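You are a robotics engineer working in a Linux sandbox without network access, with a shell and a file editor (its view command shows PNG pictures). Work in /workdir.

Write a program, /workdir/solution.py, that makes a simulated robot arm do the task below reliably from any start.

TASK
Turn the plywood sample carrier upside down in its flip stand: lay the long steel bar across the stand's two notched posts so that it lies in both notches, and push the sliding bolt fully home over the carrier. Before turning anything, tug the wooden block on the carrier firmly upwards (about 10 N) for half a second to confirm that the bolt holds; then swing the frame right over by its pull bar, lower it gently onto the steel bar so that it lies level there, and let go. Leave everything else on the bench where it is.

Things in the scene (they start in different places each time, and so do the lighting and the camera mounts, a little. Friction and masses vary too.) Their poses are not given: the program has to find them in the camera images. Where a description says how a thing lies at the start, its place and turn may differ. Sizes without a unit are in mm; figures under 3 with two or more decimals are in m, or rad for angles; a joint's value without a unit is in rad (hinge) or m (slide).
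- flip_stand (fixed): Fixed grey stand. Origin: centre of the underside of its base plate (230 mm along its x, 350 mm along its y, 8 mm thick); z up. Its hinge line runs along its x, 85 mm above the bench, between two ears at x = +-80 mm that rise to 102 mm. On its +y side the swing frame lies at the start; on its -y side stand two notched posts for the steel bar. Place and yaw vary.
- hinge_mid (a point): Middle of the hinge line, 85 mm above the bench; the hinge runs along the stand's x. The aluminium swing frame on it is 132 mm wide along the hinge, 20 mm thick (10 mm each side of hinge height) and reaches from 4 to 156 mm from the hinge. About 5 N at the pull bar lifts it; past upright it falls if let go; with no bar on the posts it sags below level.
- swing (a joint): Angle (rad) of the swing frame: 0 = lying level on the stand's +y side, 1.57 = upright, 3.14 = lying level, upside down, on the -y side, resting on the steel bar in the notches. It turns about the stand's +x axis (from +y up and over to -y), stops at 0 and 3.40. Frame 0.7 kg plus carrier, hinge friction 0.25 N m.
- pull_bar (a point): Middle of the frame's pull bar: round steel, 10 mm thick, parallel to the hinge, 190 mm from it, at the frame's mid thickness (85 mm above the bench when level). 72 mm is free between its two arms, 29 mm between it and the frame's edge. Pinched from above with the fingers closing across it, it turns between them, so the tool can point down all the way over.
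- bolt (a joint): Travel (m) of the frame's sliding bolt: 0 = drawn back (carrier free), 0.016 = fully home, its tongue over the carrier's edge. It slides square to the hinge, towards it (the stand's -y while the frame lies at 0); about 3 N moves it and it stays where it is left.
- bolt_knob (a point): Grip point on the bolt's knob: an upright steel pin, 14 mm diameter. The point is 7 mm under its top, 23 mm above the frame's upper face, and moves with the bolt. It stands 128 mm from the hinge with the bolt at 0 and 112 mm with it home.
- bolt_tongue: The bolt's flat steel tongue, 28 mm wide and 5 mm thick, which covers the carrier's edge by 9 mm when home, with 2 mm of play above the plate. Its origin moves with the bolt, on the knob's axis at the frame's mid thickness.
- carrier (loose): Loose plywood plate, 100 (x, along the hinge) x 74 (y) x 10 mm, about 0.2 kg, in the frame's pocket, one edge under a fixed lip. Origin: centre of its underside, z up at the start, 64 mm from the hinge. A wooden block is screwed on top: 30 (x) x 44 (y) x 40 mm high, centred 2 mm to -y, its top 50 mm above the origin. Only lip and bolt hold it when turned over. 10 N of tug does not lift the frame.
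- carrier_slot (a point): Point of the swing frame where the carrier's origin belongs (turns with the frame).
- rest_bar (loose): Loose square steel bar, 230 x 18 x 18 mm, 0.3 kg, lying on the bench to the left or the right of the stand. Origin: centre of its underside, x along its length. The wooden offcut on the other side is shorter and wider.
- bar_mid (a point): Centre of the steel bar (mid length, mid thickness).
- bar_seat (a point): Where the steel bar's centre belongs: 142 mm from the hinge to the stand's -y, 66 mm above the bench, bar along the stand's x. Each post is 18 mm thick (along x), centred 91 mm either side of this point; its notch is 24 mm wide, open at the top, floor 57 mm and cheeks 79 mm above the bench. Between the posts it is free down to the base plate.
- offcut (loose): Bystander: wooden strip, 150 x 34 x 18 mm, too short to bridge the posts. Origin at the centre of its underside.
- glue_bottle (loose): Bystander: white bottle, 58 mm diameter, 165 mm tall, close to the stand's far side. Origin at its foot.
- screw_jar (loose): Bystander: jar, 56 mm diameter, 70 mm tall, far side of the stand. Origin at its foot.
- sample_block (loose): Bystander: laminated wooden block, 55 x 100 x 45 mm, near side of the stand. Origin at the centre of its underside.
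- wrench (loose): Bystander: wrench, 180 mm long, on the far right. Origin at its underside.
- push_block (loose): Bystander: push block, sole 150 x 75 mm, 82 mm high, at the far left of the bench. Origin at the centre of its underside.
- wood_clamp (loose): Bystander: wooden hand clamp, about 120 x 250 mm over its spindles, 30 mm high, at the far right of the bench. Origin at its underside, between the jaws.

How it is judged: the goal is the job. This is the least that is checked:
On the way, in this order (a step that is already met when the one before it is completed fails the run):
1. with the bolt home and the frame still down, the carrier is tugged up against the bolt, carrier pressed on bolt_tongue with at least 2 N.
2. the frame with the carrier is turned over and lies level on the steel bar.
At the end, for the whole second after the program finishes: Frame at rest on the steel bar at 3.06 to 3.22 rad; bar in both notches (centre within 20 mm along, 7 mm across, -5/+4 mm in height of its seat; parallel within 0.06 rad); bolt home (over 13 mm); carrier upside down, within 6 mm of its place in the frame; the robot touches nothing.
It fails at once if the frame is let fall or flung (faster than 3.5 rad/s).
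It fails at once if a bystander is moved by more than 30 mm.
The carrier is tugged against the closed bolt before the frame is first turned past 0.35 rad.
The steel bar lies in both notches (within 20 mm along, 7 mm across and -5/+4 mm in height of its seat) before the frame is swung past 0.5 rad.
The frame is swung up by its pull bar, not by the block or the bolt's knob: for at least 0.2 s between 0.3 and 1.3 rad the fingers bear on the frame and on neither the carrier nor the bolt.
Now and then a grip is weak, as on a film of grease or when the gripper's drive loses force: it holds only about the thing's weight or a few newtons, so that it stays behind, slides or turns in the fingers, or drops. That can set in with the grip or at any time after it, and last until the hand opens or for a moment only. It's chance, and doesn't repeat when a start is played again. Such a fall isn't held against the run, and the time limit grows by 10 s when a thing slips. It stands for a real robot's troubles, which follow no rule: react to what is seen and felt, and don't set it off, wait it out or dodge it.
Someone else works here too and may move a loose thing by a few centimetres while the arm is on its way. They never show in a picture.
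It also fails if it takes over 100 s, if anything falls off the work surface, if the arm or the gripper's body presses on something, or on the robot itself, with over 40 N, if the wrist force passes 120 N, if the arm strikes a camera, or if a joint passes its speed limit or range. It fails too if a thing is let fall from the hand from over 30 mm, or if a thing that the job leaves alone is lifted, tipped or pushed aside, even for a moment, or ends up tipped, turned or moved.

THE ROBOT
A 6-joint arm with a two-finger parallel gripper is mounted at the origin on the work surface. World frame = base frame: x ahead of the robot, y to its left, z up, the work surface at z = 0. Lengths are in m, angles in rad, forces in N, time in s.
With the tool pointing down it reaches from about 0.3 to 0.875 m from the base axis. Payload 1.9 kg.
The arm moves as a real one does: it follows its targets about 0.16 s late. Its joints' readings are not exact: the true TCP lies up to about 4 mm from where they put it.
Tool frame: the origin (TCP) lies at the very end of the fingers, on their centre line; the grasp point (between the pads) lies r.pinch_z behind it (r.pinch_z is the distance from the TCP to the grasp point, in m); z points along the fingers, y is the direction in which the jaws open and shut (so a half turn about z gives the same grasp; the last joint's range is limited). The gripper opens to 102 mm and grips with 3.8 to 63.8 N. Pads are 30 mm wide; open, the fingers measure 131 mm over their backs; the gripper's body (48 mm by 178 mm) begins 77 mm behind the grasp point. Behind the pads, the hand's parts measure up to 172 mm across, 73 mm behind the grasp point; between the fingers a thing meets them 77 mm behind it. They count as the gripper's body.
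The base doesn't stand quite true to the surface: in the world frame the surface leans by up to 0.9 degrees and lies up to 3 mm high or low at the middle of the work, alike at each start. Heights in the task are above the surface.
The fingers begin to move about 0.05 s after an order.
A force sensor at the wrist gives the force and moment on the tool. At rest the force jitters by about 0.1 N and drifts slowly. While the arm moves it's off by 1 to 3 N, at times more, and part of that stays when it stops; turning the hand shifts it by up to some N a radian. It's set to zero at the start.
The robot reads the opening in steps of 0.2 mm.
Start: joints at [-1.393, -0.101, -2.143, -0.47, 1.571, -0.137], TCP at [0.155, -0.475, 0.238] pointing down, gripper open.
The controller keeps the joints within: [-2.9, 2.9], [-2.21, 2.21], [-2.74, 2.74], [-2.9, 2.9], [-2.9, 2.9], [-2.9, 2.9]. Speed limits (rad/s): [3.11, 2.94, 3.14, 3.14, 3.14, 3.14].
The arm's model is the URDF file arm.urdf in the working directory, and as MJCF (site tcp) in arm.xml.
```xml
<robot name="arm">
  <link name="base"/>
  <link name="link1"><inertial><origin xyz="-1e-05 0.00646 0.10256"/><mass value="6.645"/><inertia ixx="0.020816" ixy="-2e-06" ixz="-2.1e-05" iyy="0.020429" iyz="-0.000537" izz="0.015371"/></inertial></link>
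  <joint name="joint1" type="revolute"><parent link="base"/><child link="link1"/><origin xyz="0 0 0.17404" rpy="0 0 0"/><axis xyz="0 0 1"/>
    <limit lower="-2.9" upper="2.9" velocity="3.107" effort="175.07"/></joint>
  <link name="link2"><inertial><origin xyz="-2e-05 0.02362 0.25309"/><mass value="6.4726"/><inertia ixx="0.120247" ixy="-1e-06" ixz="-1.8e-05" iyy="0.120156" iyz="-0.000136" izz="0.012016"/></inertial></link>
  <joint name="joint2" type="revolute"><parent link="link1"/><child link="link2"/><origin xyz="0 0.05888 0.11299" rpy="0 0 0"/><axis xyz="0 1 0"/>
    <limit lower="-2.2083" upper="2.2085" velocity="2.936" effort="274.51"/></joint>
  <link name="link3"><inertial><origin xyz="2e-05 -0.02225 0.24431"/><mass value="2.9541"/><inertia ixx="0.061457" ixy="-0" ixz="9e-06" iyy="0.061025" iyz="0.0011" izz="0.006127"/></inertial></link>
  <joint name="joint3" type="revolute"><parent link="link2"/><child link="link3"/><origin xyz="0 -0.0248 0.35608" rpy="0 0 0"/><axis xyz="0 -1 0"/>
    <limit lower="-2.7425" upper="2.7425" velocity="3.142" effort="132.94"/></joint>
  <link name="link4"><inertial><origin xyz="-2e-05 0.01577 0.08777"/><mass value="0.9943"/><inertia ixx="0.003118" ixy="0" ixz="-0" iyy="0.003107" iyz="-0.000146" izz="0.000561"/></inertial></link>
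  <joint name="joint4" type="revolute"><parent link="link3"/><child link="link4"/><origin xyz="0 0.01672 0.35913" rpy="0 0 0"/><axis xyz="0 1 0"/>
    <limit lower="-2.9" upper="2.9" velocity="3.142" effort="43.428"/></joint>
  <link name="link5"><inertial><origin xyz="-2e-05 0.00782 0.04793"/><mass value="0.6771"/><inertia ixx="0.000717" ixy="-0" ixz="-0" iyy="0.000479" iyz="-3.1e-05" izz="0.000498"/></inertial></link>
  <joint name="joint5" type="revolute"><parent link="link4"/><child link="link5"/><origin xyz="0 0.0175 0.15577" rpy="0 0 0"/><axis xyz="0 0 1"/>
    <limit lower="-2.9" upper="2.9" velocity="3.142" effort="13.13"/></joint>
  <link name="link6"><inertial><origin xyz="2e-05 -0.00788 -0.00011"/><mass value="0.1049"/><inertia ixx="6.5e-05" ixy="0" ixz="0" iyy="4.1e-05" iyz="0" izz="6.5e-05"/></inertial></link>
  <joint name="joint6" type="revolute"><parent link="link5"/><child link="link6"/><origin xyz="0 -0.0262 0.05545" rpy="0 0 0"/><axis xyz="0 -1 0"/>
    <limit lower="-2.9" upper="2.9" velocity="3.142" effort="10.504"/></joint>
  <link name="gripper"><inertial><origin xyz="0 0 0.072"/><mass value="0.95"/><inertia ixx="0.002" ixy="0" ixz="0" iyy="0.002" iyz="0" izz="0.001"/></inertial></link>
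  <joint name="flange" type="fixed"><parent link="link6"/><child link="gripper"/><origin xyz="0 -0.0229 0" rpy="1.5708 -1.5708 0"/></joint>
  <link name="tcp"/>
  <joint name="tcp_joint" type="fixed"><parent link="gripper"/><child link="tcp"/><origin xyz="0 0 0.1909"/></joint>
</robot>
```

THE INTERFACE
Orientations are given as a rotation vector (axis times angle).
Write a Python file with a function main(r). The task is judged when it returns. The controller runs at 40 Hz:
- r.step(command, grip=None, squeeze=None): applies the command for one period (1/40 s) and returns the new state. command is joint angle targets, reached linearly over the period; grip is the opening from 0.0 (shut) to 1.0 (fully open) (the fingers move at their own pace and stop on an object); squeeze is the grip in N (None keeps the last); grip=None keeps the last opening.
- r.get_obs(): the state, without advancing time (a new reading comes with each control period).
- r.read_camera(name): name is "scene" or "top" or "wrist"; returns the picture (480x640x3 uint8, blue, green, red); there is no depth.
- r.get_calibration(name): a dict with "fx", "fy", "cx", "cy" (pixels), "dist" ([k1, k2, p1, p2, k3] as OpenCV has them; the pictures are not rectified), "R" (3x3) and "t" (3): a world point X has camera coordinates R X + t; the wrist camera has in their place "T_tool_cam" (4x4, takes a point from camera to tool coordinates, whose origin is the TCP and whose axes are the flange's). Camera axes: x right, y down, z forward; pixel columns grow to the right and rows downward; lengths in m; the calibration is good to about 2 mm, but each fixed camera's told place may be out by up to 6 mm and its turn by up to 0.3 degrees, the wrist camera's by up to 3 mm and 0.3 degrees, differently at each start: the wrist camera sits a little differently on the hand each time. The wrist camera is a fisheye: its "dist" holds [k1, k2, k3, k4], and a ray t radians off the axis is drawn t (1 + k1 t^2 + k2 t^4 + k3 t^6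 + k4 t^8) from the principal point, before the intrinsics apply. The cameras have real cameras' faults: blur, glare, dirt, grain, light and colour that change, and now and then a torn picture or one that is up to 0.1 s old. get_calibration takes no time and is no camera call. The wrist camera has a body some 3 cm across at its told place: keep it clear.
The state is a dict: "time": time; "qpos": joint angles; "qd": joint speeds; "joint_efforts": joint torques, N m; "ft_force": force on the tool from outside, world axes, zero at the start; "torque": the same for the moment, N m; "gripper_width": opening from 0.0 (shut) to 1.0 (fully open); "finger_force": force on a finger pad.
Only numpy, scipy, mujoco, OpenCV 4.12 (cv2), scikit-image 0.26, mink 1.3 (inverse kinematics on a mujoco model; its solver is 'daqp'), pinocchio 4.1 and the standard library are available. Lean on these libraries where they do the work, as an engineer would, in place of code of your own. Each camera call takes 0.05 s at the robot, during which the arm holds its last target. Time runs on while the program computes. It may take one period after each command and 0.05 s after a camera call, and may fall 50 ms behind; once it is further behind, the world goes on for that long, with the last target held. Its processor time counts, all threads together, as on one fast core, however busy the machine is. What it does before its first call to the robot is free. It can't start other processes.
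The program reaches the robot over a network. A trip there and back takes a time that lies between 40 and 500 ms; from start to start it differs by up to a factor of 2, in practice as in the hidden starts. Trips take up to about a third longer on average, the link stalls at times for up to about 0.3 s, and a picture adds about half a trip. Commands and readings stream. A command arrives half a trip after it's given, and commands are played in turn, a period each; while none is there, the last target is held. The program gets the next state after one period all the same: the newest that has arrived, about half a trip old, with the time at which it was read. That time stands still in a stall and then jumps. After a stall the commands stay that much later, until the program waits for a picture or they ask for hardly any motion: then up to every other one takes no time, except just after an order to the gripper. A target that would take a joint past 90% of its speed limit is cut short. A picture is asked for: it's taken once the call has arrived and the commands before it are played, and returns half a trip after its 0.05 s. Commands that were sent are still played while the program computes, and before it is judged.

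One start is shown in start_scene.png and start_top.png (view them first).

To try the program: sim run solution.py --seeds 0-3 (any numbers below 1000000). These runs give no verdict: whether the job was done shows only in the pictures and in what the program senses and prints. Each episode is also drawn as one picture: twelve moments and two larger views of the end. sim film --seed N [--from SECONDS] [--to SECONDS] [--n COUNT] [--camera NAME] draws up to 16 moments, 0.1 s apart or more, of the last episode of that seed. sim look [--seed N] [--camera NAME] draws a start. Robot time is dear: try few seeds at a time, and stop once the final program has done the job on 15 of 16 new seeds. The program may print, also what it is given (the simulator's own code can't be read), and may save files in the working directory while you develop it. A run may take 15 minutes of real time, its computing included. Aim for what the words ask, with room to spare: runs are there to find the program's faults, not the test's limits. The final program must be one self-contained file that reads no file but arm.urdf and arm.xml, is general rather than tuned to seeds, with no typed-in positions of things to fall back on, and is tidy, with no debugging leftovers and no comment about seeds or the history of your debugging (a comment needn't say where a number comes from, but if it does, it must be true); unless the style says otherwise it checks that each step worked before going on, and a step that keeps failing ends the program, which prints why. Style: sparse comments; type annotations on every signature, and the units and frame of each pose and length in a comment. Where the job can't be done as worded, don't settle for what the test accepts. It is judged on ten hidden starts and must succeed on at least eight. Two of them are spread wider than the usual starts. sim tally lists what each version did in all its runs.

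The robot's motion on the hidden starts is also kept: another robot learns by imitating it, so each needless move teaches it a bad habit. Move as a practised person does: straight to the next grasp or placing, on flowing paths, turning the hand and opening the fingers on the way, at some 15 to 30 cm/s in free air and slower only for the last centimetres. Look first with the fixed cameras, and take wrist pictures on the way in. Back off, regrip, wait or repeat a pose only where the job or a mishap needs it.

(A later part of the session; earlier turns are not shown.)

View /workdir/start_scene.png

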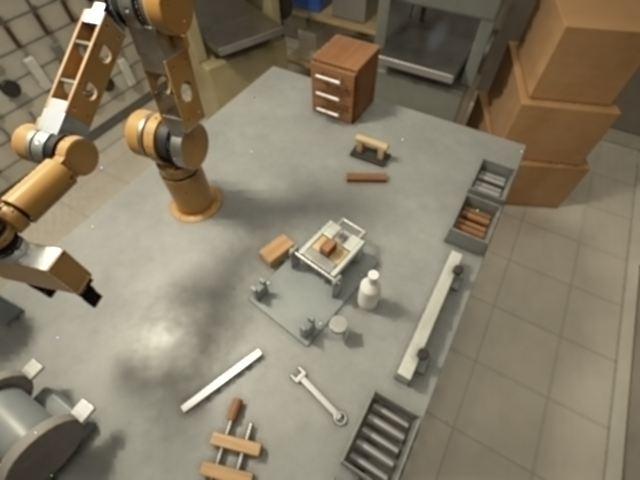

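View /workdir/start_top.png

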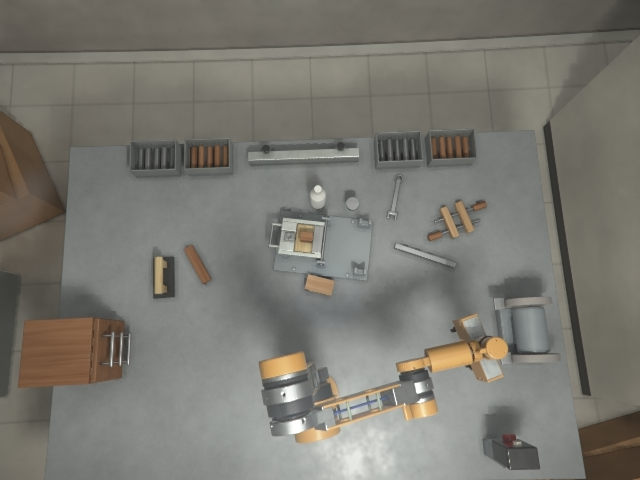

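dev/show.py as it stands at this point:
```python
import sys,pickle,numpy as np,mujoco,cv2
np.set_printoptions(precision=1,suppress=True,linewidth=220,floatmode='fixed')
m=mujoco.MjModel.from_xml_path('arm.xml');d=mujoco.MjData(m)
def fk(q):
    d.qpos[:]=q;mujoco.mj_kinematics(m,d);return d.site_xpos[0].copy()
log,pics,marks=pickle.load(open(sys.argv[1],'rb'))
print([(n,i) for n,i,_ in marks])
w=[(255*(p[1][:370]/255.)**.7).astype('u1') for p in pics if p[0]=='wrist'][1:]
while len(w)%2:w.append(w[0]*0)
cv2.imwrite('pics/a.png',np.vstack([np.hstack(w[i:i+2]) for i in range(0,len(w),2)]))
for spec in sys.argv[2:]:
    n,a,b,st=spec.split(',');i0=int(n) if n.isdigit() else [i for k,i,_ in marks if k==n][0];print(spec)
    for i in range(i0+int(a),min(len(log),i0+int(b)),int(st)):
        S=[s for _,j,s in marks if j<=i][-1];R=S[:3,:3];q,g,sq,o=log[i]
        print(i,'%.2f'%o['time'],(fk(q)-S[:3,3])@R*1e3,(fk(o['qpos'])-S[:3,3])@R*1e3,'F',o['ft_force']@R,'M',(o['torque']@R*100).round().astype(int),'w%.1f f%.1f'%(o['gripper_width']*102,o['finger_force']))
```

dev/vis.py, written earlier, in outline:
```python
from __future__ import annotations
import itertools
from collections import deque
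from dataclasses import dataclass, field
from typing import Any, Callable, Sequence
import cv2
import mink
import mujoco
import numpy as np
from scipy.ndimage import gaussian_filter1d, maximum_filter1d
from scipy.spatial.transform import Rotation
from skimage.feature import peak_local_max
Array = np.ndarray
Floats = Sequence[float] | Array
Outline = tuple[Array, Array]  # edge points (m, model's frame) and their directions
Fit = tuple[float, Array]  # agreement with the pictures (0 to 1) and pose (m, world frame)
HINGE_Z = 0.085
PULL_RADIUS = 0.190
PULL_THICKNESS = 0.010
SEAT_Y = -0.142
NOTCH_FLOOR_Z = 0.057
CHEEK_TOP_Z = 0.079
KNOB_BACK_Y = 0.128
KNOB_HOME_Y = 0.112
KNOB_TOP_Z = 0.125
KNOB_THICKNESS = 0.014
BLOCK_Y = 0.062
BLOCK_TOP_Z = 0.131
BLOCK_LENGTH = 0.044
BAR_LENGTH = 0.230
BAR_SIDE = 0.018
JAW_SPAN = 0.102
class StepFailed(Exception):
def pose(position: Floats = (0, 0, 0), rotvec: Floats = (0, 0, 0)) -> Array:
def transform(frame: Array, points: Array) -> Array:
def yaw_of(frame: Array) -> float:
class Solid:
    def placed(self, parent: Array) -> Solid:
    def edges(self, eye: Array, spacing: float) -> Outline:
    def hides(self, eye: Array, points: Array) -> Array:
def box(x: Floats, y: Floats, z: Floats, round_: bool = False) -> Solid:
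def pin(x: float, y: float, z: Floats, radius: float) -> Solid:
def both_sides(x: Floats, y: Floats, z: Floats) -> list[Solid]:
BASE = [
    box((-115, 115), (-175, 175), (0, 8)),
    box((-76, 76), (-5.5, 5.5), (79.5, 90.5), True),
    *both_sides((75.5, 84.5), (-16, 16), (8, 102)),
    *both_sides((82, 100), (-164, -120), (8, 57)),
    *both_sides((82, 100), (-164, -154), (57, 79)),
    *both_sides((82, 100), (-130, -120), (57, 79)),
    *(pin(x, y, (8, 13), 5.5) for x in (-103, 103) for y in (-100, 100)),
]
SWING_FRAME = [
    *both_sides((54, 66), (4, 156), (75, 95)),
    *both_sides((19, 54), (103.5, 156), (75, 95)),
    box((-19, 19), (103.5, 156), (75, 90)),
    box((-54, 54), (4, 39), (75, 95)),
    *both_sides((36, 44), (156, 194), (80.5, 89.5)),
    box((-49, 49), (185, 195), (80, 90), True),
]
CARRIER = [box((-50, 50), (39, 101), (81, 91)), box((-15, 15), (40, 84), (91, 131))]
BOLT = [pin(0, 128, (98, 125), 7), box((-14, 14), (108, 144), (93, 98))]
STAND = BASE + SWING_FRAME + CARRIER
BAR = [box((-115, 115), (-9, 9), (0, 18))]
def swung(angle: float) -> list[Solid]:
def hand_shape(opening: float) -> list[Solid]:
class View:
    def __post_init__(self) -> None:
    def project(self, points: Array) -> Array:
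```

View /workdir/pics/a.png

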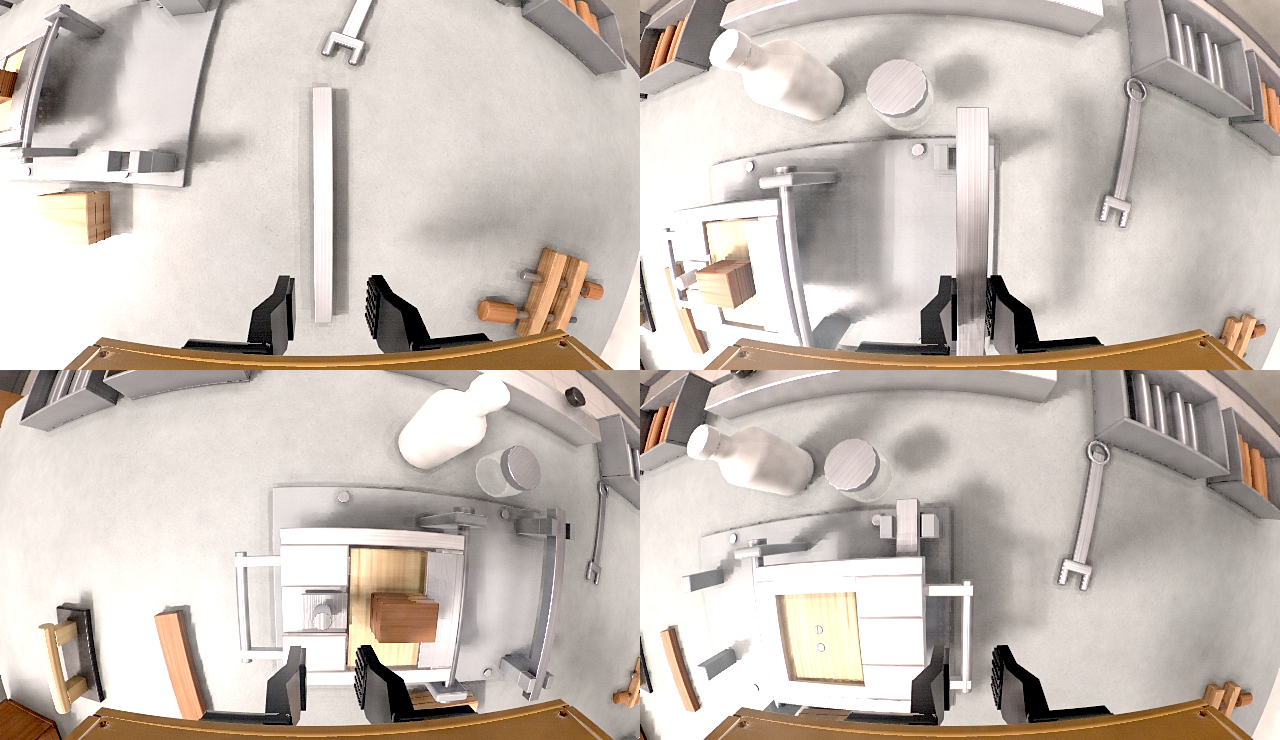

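```bash
cd /workdir; python3 dev/show.py data/r_217474430.pkl gripblock,60,185,5 grippull,0,240,10; cat > dev/servo.py <<'E'
import pickle,numpy as np
np.set_printoptions(precision=2,suppress=True,linewidth=220,floatmode='fixed')
log,pics,marks=pickle.load(open('data/r_217471526.pkl','rb'))
e0=log[610][3]['joint_efforts']
for i in list(range(690,784,6))+list(range(784,792)):print(i,(log[i-13][0]-log[i][3]['qpos'])*1e3,log[i][3]['joint_efforts']-e0,log[i][3]['ft_force'])
E
python3 dev/servo.py
```

```text
[('coarse', 0), ('bar', 154), ('grip', 215), ('seat', 359), ('landed', 432), ('knob', 521), ('gripknob', 567), ('home', 644), ('gripblock', 757), ('tugged', 920), ('grippull', 1045), ('down', 1260), ('end', 1307)]
gripblock,60,185,5
817 22.38 [  0.0  62.1 113.6] [ -0.1  62.1 113.3] F [ 0.6  2.5 -2.3] M [-1 -3  2] w43.9 f25.0
822 22.49 [  0.0  62.1 113.7] [ -0.1  62.1 113.4] F [ 0.6  2.5 -2.1] M [-1 -2  4] w43.9 f25.0
827 22.62 [  0.0  62.1 113.8] [ -0.0  62.1 113.6] F [ 0.5  2.5 -2.2] M [ 1 -2  5] w43.9 f25.0
832 22.76 [  0.0  62.1 114.0] [ -0.0  62.1 113.7] F [ 0.6  2.6 -2.2] M [ 1 -1  5] w43.9 f25.0
837 22.88 [  0.0  62.1 114.1] [  0.0  62.1 113.8] F [ 0.6  2.7 -2.2] M [ 1 -3  5] w43.9 f25.0
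842 23.01 [  0.0  62.1 114.2] [  0.0  62.1 114.0] F [ 0.6  2.7 -2.2] M [ 0 -4  6] w43.9 f25.0
847 23.13 [  0.0  62.1 114.3] [  0.0  62.1 114.1] F [ 0.5  2.7 -2.3] M [ 2 -2  6] w43.9 f25.0
852 23.25 [  0.0  62.1 114.4] [ -0.1  62.1 114.1] F [ 0.8  2.6 -3.0] M [ 0 -9  2] w43.9 f25.0
857 23.38 [  0.0  62.1 114.5] [ -0.1  62.1 114.1] F [ 1.0  2.7 -3.8] M [ -1 -15   4] w43.9 f25.0
862 23.50 [  0.0  62.1 114.6] [ -0.2  62.1 114.1] F [ 1.2  2.7 -5.0] M [  1 -25   5] w43.9 f25.0
867 23.62 [  0.0  62.1 114.7] [ -0.3  62.1 114.1] F [ 1.6  2.7 -6.1] M [  2 -31   4] w43.9 f25.0
872 23.75 [  0.0  62.1 114.7] [ -0.4  62.1 114.1] F [ 1.9  2.7 -7.5] M [  1 -40   5] w43.9 f25.0
877 23.88 [  0.0  62.1 114.8] [ -0.4  62.1 114.1] F [ 2.3  2.8 -8.7] M [  4 -49   4] w43.9 f25.0
882 24.01 [  0.0  62.1 114.8] [ -0.5  62.1 114.1] F [  2.7   2.7 -10.5] M [  5 -57   5] w43.9 f25.0
887 24.13 [  0.1  62.1 114.8] [ -0.5  62.1 114.2] F [  2.8   2.6 -11.7] M [  5 -59   5] w43.9 f25.0
892 24.26 [  0.1  62.1 114.7] [ -0.5  62.1 114.2] F [  2.9   2.6 -12.9] M [  4 -60   6] w43.9 f25.0
897 24.38 [  0.1  62.1 114.7] [ -0.5  62.1 114.2] F [  2.5   2.5 -13.4] M [  5 -51   4] w43.9 f25.0
902 24.51 [  0.1  62.1 114.6] [ -0.5  62.1 114.2] F [  1.7   2.5 -13.7] M [  4 -36   5] w43.9 f25.0
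907 24.63 [  0.1  62.1 114.6] [ -0.4  62.1 114.2] F [  0.9   2.5 -13.8] M [  3 -20   2] w43.9 f25.0
912 24.76 [  0.1  62.1 114.5] [ -0.4  62.1 114.2] F [  0.2   2.4 -14.0] M [ 1 -4  3] w43.9 f25.0
917 24.88 [  0.1  62.1 114.5] [ -0.4  62.1 114.2] F [ -0.4   2.3 -14.2] M [2 7 3] w43.9 f25.0
922 24.99 [  0.1  62.1 114.4] [ -0.4  62.1 114.2] F [ -0.8   2.4 -14.4] M [ 1 14  3] w43.9 f25.0
927 25.12 [  0.1  62.1 115.1] [  1.5  62.1 116.1] F [1.2 2.6 0.0] M [-2 -3  5] w50.0 f0.0
932 25.25 [  0.1  62.1 122.7] [  3.6  62.2 118.2] F [0.5 2.6 0.1] M [ 1 -2  5] w55.6 f0.0
937 25.38 [  0.0  62.1 136.6] [  2.7  62.1 118.4] F [ 0.3  2.8 -0.4] M [-1 -1  5] w56.0 f0.0
grippull,0,240,10
1045 28.07 [  0.0 190.0  71.0] [  0.1 190.2  71.3] F [ 2.3  3.0 -1.6] M [ 10 -35  -7] w9.6 f15.0
1055 28.33 [ -0.0 189.4  85.5] [  0.1 190.2  71.3] F [ 3.7  4.1 -4.8] M [ 33 -60  -6] w9.6 f15.0
1065 28.57 [ -0.0 181.2 127.9] [ -0.1 189.8  83.9] F [12.8  3.7 -6.4] M [  39 -241  -13] w9.6 f15.0
1075 28.82 [ -0.1 162.8 168.9] [ -0.3 183.7 121.1] F [ 7.9  5.7 -5.6] M [  61 -142  -13] w9.6 f15.0
1085 29.07 [ -0.2 135.4 204.3] [ -0.6 167.1 164.0] F [ 4.6  8.0 -3.6] M [122 -68 -14] w9.9 f15.0
1095 29.32 [ -0.3 100.4 232.4] [ -0.9 142.4 200.4] F [-3.4 12.0  2.3] M [223  71 -10] w9.9 f15.0
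1105 29.57 [ -0.5  59.9 251.5] [ -1.1 110.2 230.2] F [-11.3  16.3  10.0] M [285 262  -9] w9.9 f15.0
1115 29.83 [ -0.8  16.1 260.7] [ -0.4  67.8 251.9] F [-14.9  12.4  15.8] M [207 312 -14] w9.9 f15.0
1125 30.08 [ -1.0 -28.6 259.3] [ -0.2  22.1 261.9] F [-12.5   6.9  13.7] M [ 90 271 -15] w9.9 f15.0
1135 30.33 [ -1.3 -71.8 247.3] [ -0.6 -23.6 260.9] F [0.0 4.0 2.0] M [43 30 -9] w9.6 f15.0
1145 30.58 [  -1.5 -110.9  225.3] [ -0.9 -67.3 249.5] F [0.3 3.0 1.3] M [22 22 -8] w9.6 f15.0
1155 30.82 [  -1.8 -143.7  194.7] [  -1.1 -105.4  228.8] F [1.3 1.0 0.4] M [  7 -18  -8] w9.6 f15.0
1165 31.07 [  -2.0 -168.5  157.3] [  -1.3 -139.4  199.3] F [ 3.1  1.7 -0.4] M [ -5 -46  -5] w9.6 f15.0
1175 31.32 [  -2.1 -183.1  118.0] [  -1.4 -166.2  161.6] F [ 3.7  1.3 -0.8] M [-14 -69  -6] w9.6 f15.0
1185 31.58 [  -2.2 -187.5   94.4] [  -1.4 -182.5  121.3] F [ 8.4 -0.5 -2.3] M [ -45 -147   -4] w9.6 f15.0
1195 31.82 [  -2.2 -188.6   82.4] [  -1.3 -187.8   96.9] F [ 8.4 -1.1 -1.4] M [ -60 -156   -1] w9.6 f15.0
1205 32.08 [  -2.2 -188.9   76.4] [  -1.3 -189.3   84.0] F [ 8.2 -1.5 -2.5] M [ -66 -150   -4] w9.6 f15.0
1215 32.32 [  -2.2 -189.1   73.3] [  -1.2 -189.7   77.7] F [ 8.0 -1.6 -2.0] M [ -66 -147   -2] w9.6 f15.0
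1225 32.58 [  -2.2 -189.2   70.8] [  -1.2 -189.9   74.1] F [ 7.9 -1.5 -2.1] M [ -62 -141   -3] w9.6 f15.0
1235 32.83 [  -2.2 -189.2   68.3] [  -1.2 -189.9   71.7] F [ 8.0 -1.3 -2.1] M [ -60 -143   -3] w9.6 f15.0
1245 33.08 [  -2.2 -189.2   65.8] [  -1.2 -190.0   69.1] F [ 7.9 -1.5 -2.0] M [ -61 -143   -4] w9.6 f15.0
1255 33.33 [  -2.2 -189.2   63.3] [  -1.2 -190.0   66.6] F [ 8.2 -1.3 -1.9] M [ -59 -146   -5] w9.6 f15.0
1265 33.58 [  -1.0 -190.0   66.1] [  -0.8 -190.1   65.7] F [-20.4  12.9  31.9] M [206 396  -1] w9.6 f20.0
1275 33.83 [  -1.4 -190.1   84.2] [  -2.0 -189.6   64.3] F [ 0.7  2.5 -0.1] M [ 2 -2  4] w25.8 f0.0
690 [ 0.15  0.11 -0.01 -0.14 -0.05  0.08] [ 2.20 -4.28  4.91  0.92  0.32  0.13] [-4.37 -2.33 -2.44]
696 [ 0.15  0.11 -0.02 -0.14 -0.05  0.08] [ 2.50 -4.07  4.78  1.06  0.27  0.13] [-4.23 -2.20 -2.26]
702 [ 0.15  0.13 -0.03 -0.16 -0.05  0.08] [ 2.73 -4.07  4.91  1.00  0.33  0.14] [-4.33 -2.23 -2.24]
708 [ 0.15  0.07 -0.02 -0.09 -0.06  0.07] [ 2.86 -4.27  4.95  1.06  0.32  0.12] [-4.44 -2.23 -2.34]
714 [ 0.15  0.01  0.07 -0.28 -0.04  0.07] [ 3.25 -4.63  5.27  0.89  0.27  0.16] [-3.90 -2.17 -3.37]
720 [ 0.15 -0.07  0.18 -0.39 -0.04 -0.04] [ 3.40 -5.16  5.49  0.76  0.26  0.19] [-3.71 -2.11 -4.36]
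726 [ 0.15 -0.16  0.28 -0.46 -0.03 -0.05] [ 3.57 -5.99  6.02  0.64  0.23  0.20] [-3.22 -2.15 -5.80]
732 [ 0.15 -0.23  0.39 -0.52 -0.03 -0.05] [ 3.88 -6.70  6.59  0.42  0.25  0.20] [-2.77 -2.15 -7.18]
738 [ 0.15 -0.33  0.40 -0.63 -0.03 -0.05] [ 4.11 -7.87  6.87  0.23  0.16  0.22] [-1.92 -2.06 -9.37]
744 [ 0.16 -0.42  0.40 -0.64 -0.04 -0.04] [ 4.23 -8.75  7.44 -0.03  0.16  0.13] [ -1.73  -2.13 -10.70]
750 [ 0.16 -0.44  0.46 -0.64 -0.04 -0.04] [ 4.46 -9.64  8.06 -0.11  0.25  0.01] [ -1.34  -2.18 -12.47]
756 [ 0.16 -0.40  0.49 -0.67 -0.04 -0.04] [  4.75 -10.03   8.60  -0.54   0.13   0.02] [ -1.77  -2.29 -13.05]
762 [ 0.16 -0.32  0.53 -0.73 -0.03 -0.05] [  4.97 -10.30   9.25  -0.87   0.10   0.04] [ -2.75  -2.28 -13.41]
768 [ 0.15 -0.17  0.55 -0.87 -0.03 -0.05] [  5.23 -10.04   9.83  -1.25   0.19  -0.00] [ -3.77  -2.40 -13.66]
774 [ 0.15 -0.00  0.55 -1.05 -0.03 -0.05] [ 5.46 -9.40 10.49 -1.76  0.15  0.07] [ -4.63  -2.51 -13.89]
780 [ 0.15  0.17  0.53 -1.24 -0.03 -0.06] [ 5.66 -8.64 10.90 -2.30  0.17  0.01] [ -5.42  -2.64 -14.04]
784 [ 0.15  0.27  0.50 -1.38 -0.03 -0.06] [ 5.95 -7.85 11.12 -2.75  0.14  0.03] [ -5.81  -2.55 -14.16]
785 [ 0.14  0.30  0.49 -1.42 -0.03 -0.06] [ 5.89 -7.58 11.24 -2.84  0.24 -0.03] [ -5.97  -2.59 -14.21]
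786 [ 0.14  0.63 -0.15  0.02 -0.05 -0.04] [ 5.95 -6.03  7.62 -0.72  0.26 -0.05] [-4.56 -2.33  0.97]
787 [ 0.12  0.89 -1.68  2.69 -0.06 -0.04] [ 5.75 -3.28  3.36  0.36  0.08 -0.13] [-4.33 -2.27  0.68]
788 [ 0.08  1.10 -2.48  3.38 -0.06 -0.04] [ 5.51 -1.87  2.11  0.61  0.08  0.06] [-3.99 -1.84  1.53]
789 [ 0.05  1.36 -3.38  3.78 -0.06 -0.05] [ 5.46 -0.98  1.79  0.35  0.16  0.00] [-3.85 -1.83  0.88]
790 [ 0.02  1.58 -3.93  3.81 -0.06 -0.04] [ 5.45 -0.51  2.22  0.28  0.17 -0.01] [-4.35 -1.99  0.47]
791 [-0.02  1.71 -4.19  3.77 -0.06 -0.04] [ 5.38 -1.21  3.06  0.32  0.19  0.00] [-4.43 -2.05  0.37]
```

```bash
cd /workdir; cat > dev/intr.py <<'E'
import sys,pickle,glob;sys.path.insert(0,'dev')
from vis import *
from scipy.optimize import minimize
np.set_printoptions(precision=3,suppress=True,linewidth=200)
c,pics,log=pickle.load(open('data/p1.pkl','rb'))
sp=[.02,.02,.02,.05,.05,.05]
S=[pose((.590,.047,-.003),(0,.017,.097))]*8
V=[View(im,c,T@c['T_tool_cam'],[s.placed(T) for s in hand_shape(o['gripper_width']*.102)]) for im,T,o,p in pics]
O=[v.outline(STAND,S[0],.005) for v in V]
def f(x,pr=False):
    cc=dict(c,fx=c['fx']+x[0],fy=c['fy']+x[0],cx=c['cx']+x[1],cy=c['cy']+x[2],dist=c['dist']+[x[3]*.005,0,0,0])
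    if pr:M=fit_camera_mount(pics[0][0],cc,.102)[1];print((M-c['T_tool_cam'])[:3,3]*1e3)
    t=0
    for i,v in enumerate(V):
        v.calibration=cc
        if pr:v.camera=pics[i][1]@M
        s,T=fit([(v,O[i])],S[i],sp);s,T=fit([(v,O[i])],T,sp);t+=s
        if pr:print(i,round(s,3),transform(T,np.array([[0,-.142,.07],[0,.19,.085]])).ravel()*1e3,np.degrees(Rotation.from_matrix(T[:3,:3]).as_rotvec()))
    return -t/8
print(f(np.zeros(4),True))
r=minimize(f,np.zeros(4),method='Nelder-Mead',options=dict(initial_simplex=np.vstack([np.zeros(4),2*np.eye(4)]),maxfev=120));print(r.x,r.fun);f(r.x,True)
E
python3 dev/intr.py
```

```text
[ 1.612 -2.043 -0.393]
0 0.673 [603.986 -92.882  66.942 572.737 237.518  84.491] [0.393 1.016 5.451]
1 0.64 [604.765 -94.026  66.188 573.286 236.277  85.095] [0.615 1.276 5.507]
2 0.647 [605.3   -93.973  66.066 573.524 236.31   84.839] [0.595 1.197 5.554]
3 0.753 [605.744 -93.698  66.705 574.242 236.72   83.469] [0.251 1.131 5.499]
4 0.774 [606.834 -94.136  66.99  575.464 236.326  83.099] [0.141 1.065 5.472]
5 0.792 [606.559 -95.35   68.73  575.129 235.245  81.706] [-0.401  1.078  5.477]
6 0.745 [606.344 -93.539  65.865 575.452 236.946  82.425] [0.216 1.14  5.394]
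7 0.725 [605.437 -94.074  65.372 574.331 236.218  85.09 ] [0.781 0.75  5.417]
-0.7184463749035996
[-1.295 -2.631  3.419  0.467] -0.7239425367898638
[-0.138 -3.616 -0.443]
0 0.673 [604.906 -93.362  67.352 574.598 237.292  81.441] [-0.175  0.384  5.254]
1 0.65 [606.2   -94.879  67.057 574.555 235.587  82.529] [0.049 0.69  5.501]
2 0.658 [606.108 -94.274  66.898 574.119 236.159  82.388] [0.053 0.656 5.559]
3 0.755 [607.504 -94.428  68.948 575.07  236.033  82.813] [-0.223  0.548  5.63 ]
4 0.773 [609.226 -94.574  70.098 576.017 235.841  83.201] [-0.351  0.467  5.76 ]
5 0.796 [607.822 -94.19   66.491 575.459 236.162  82.904] [0.214 0.619 5.624]
6 0.751 [608.336 -93.916  69.619 576.051 236.562  83.446] [-0.226  0.472  5.601]
7 0.729 [606.414 -94.413  67.425 575.262 236.049  83.978] [0.257 0.247 5.396]
```

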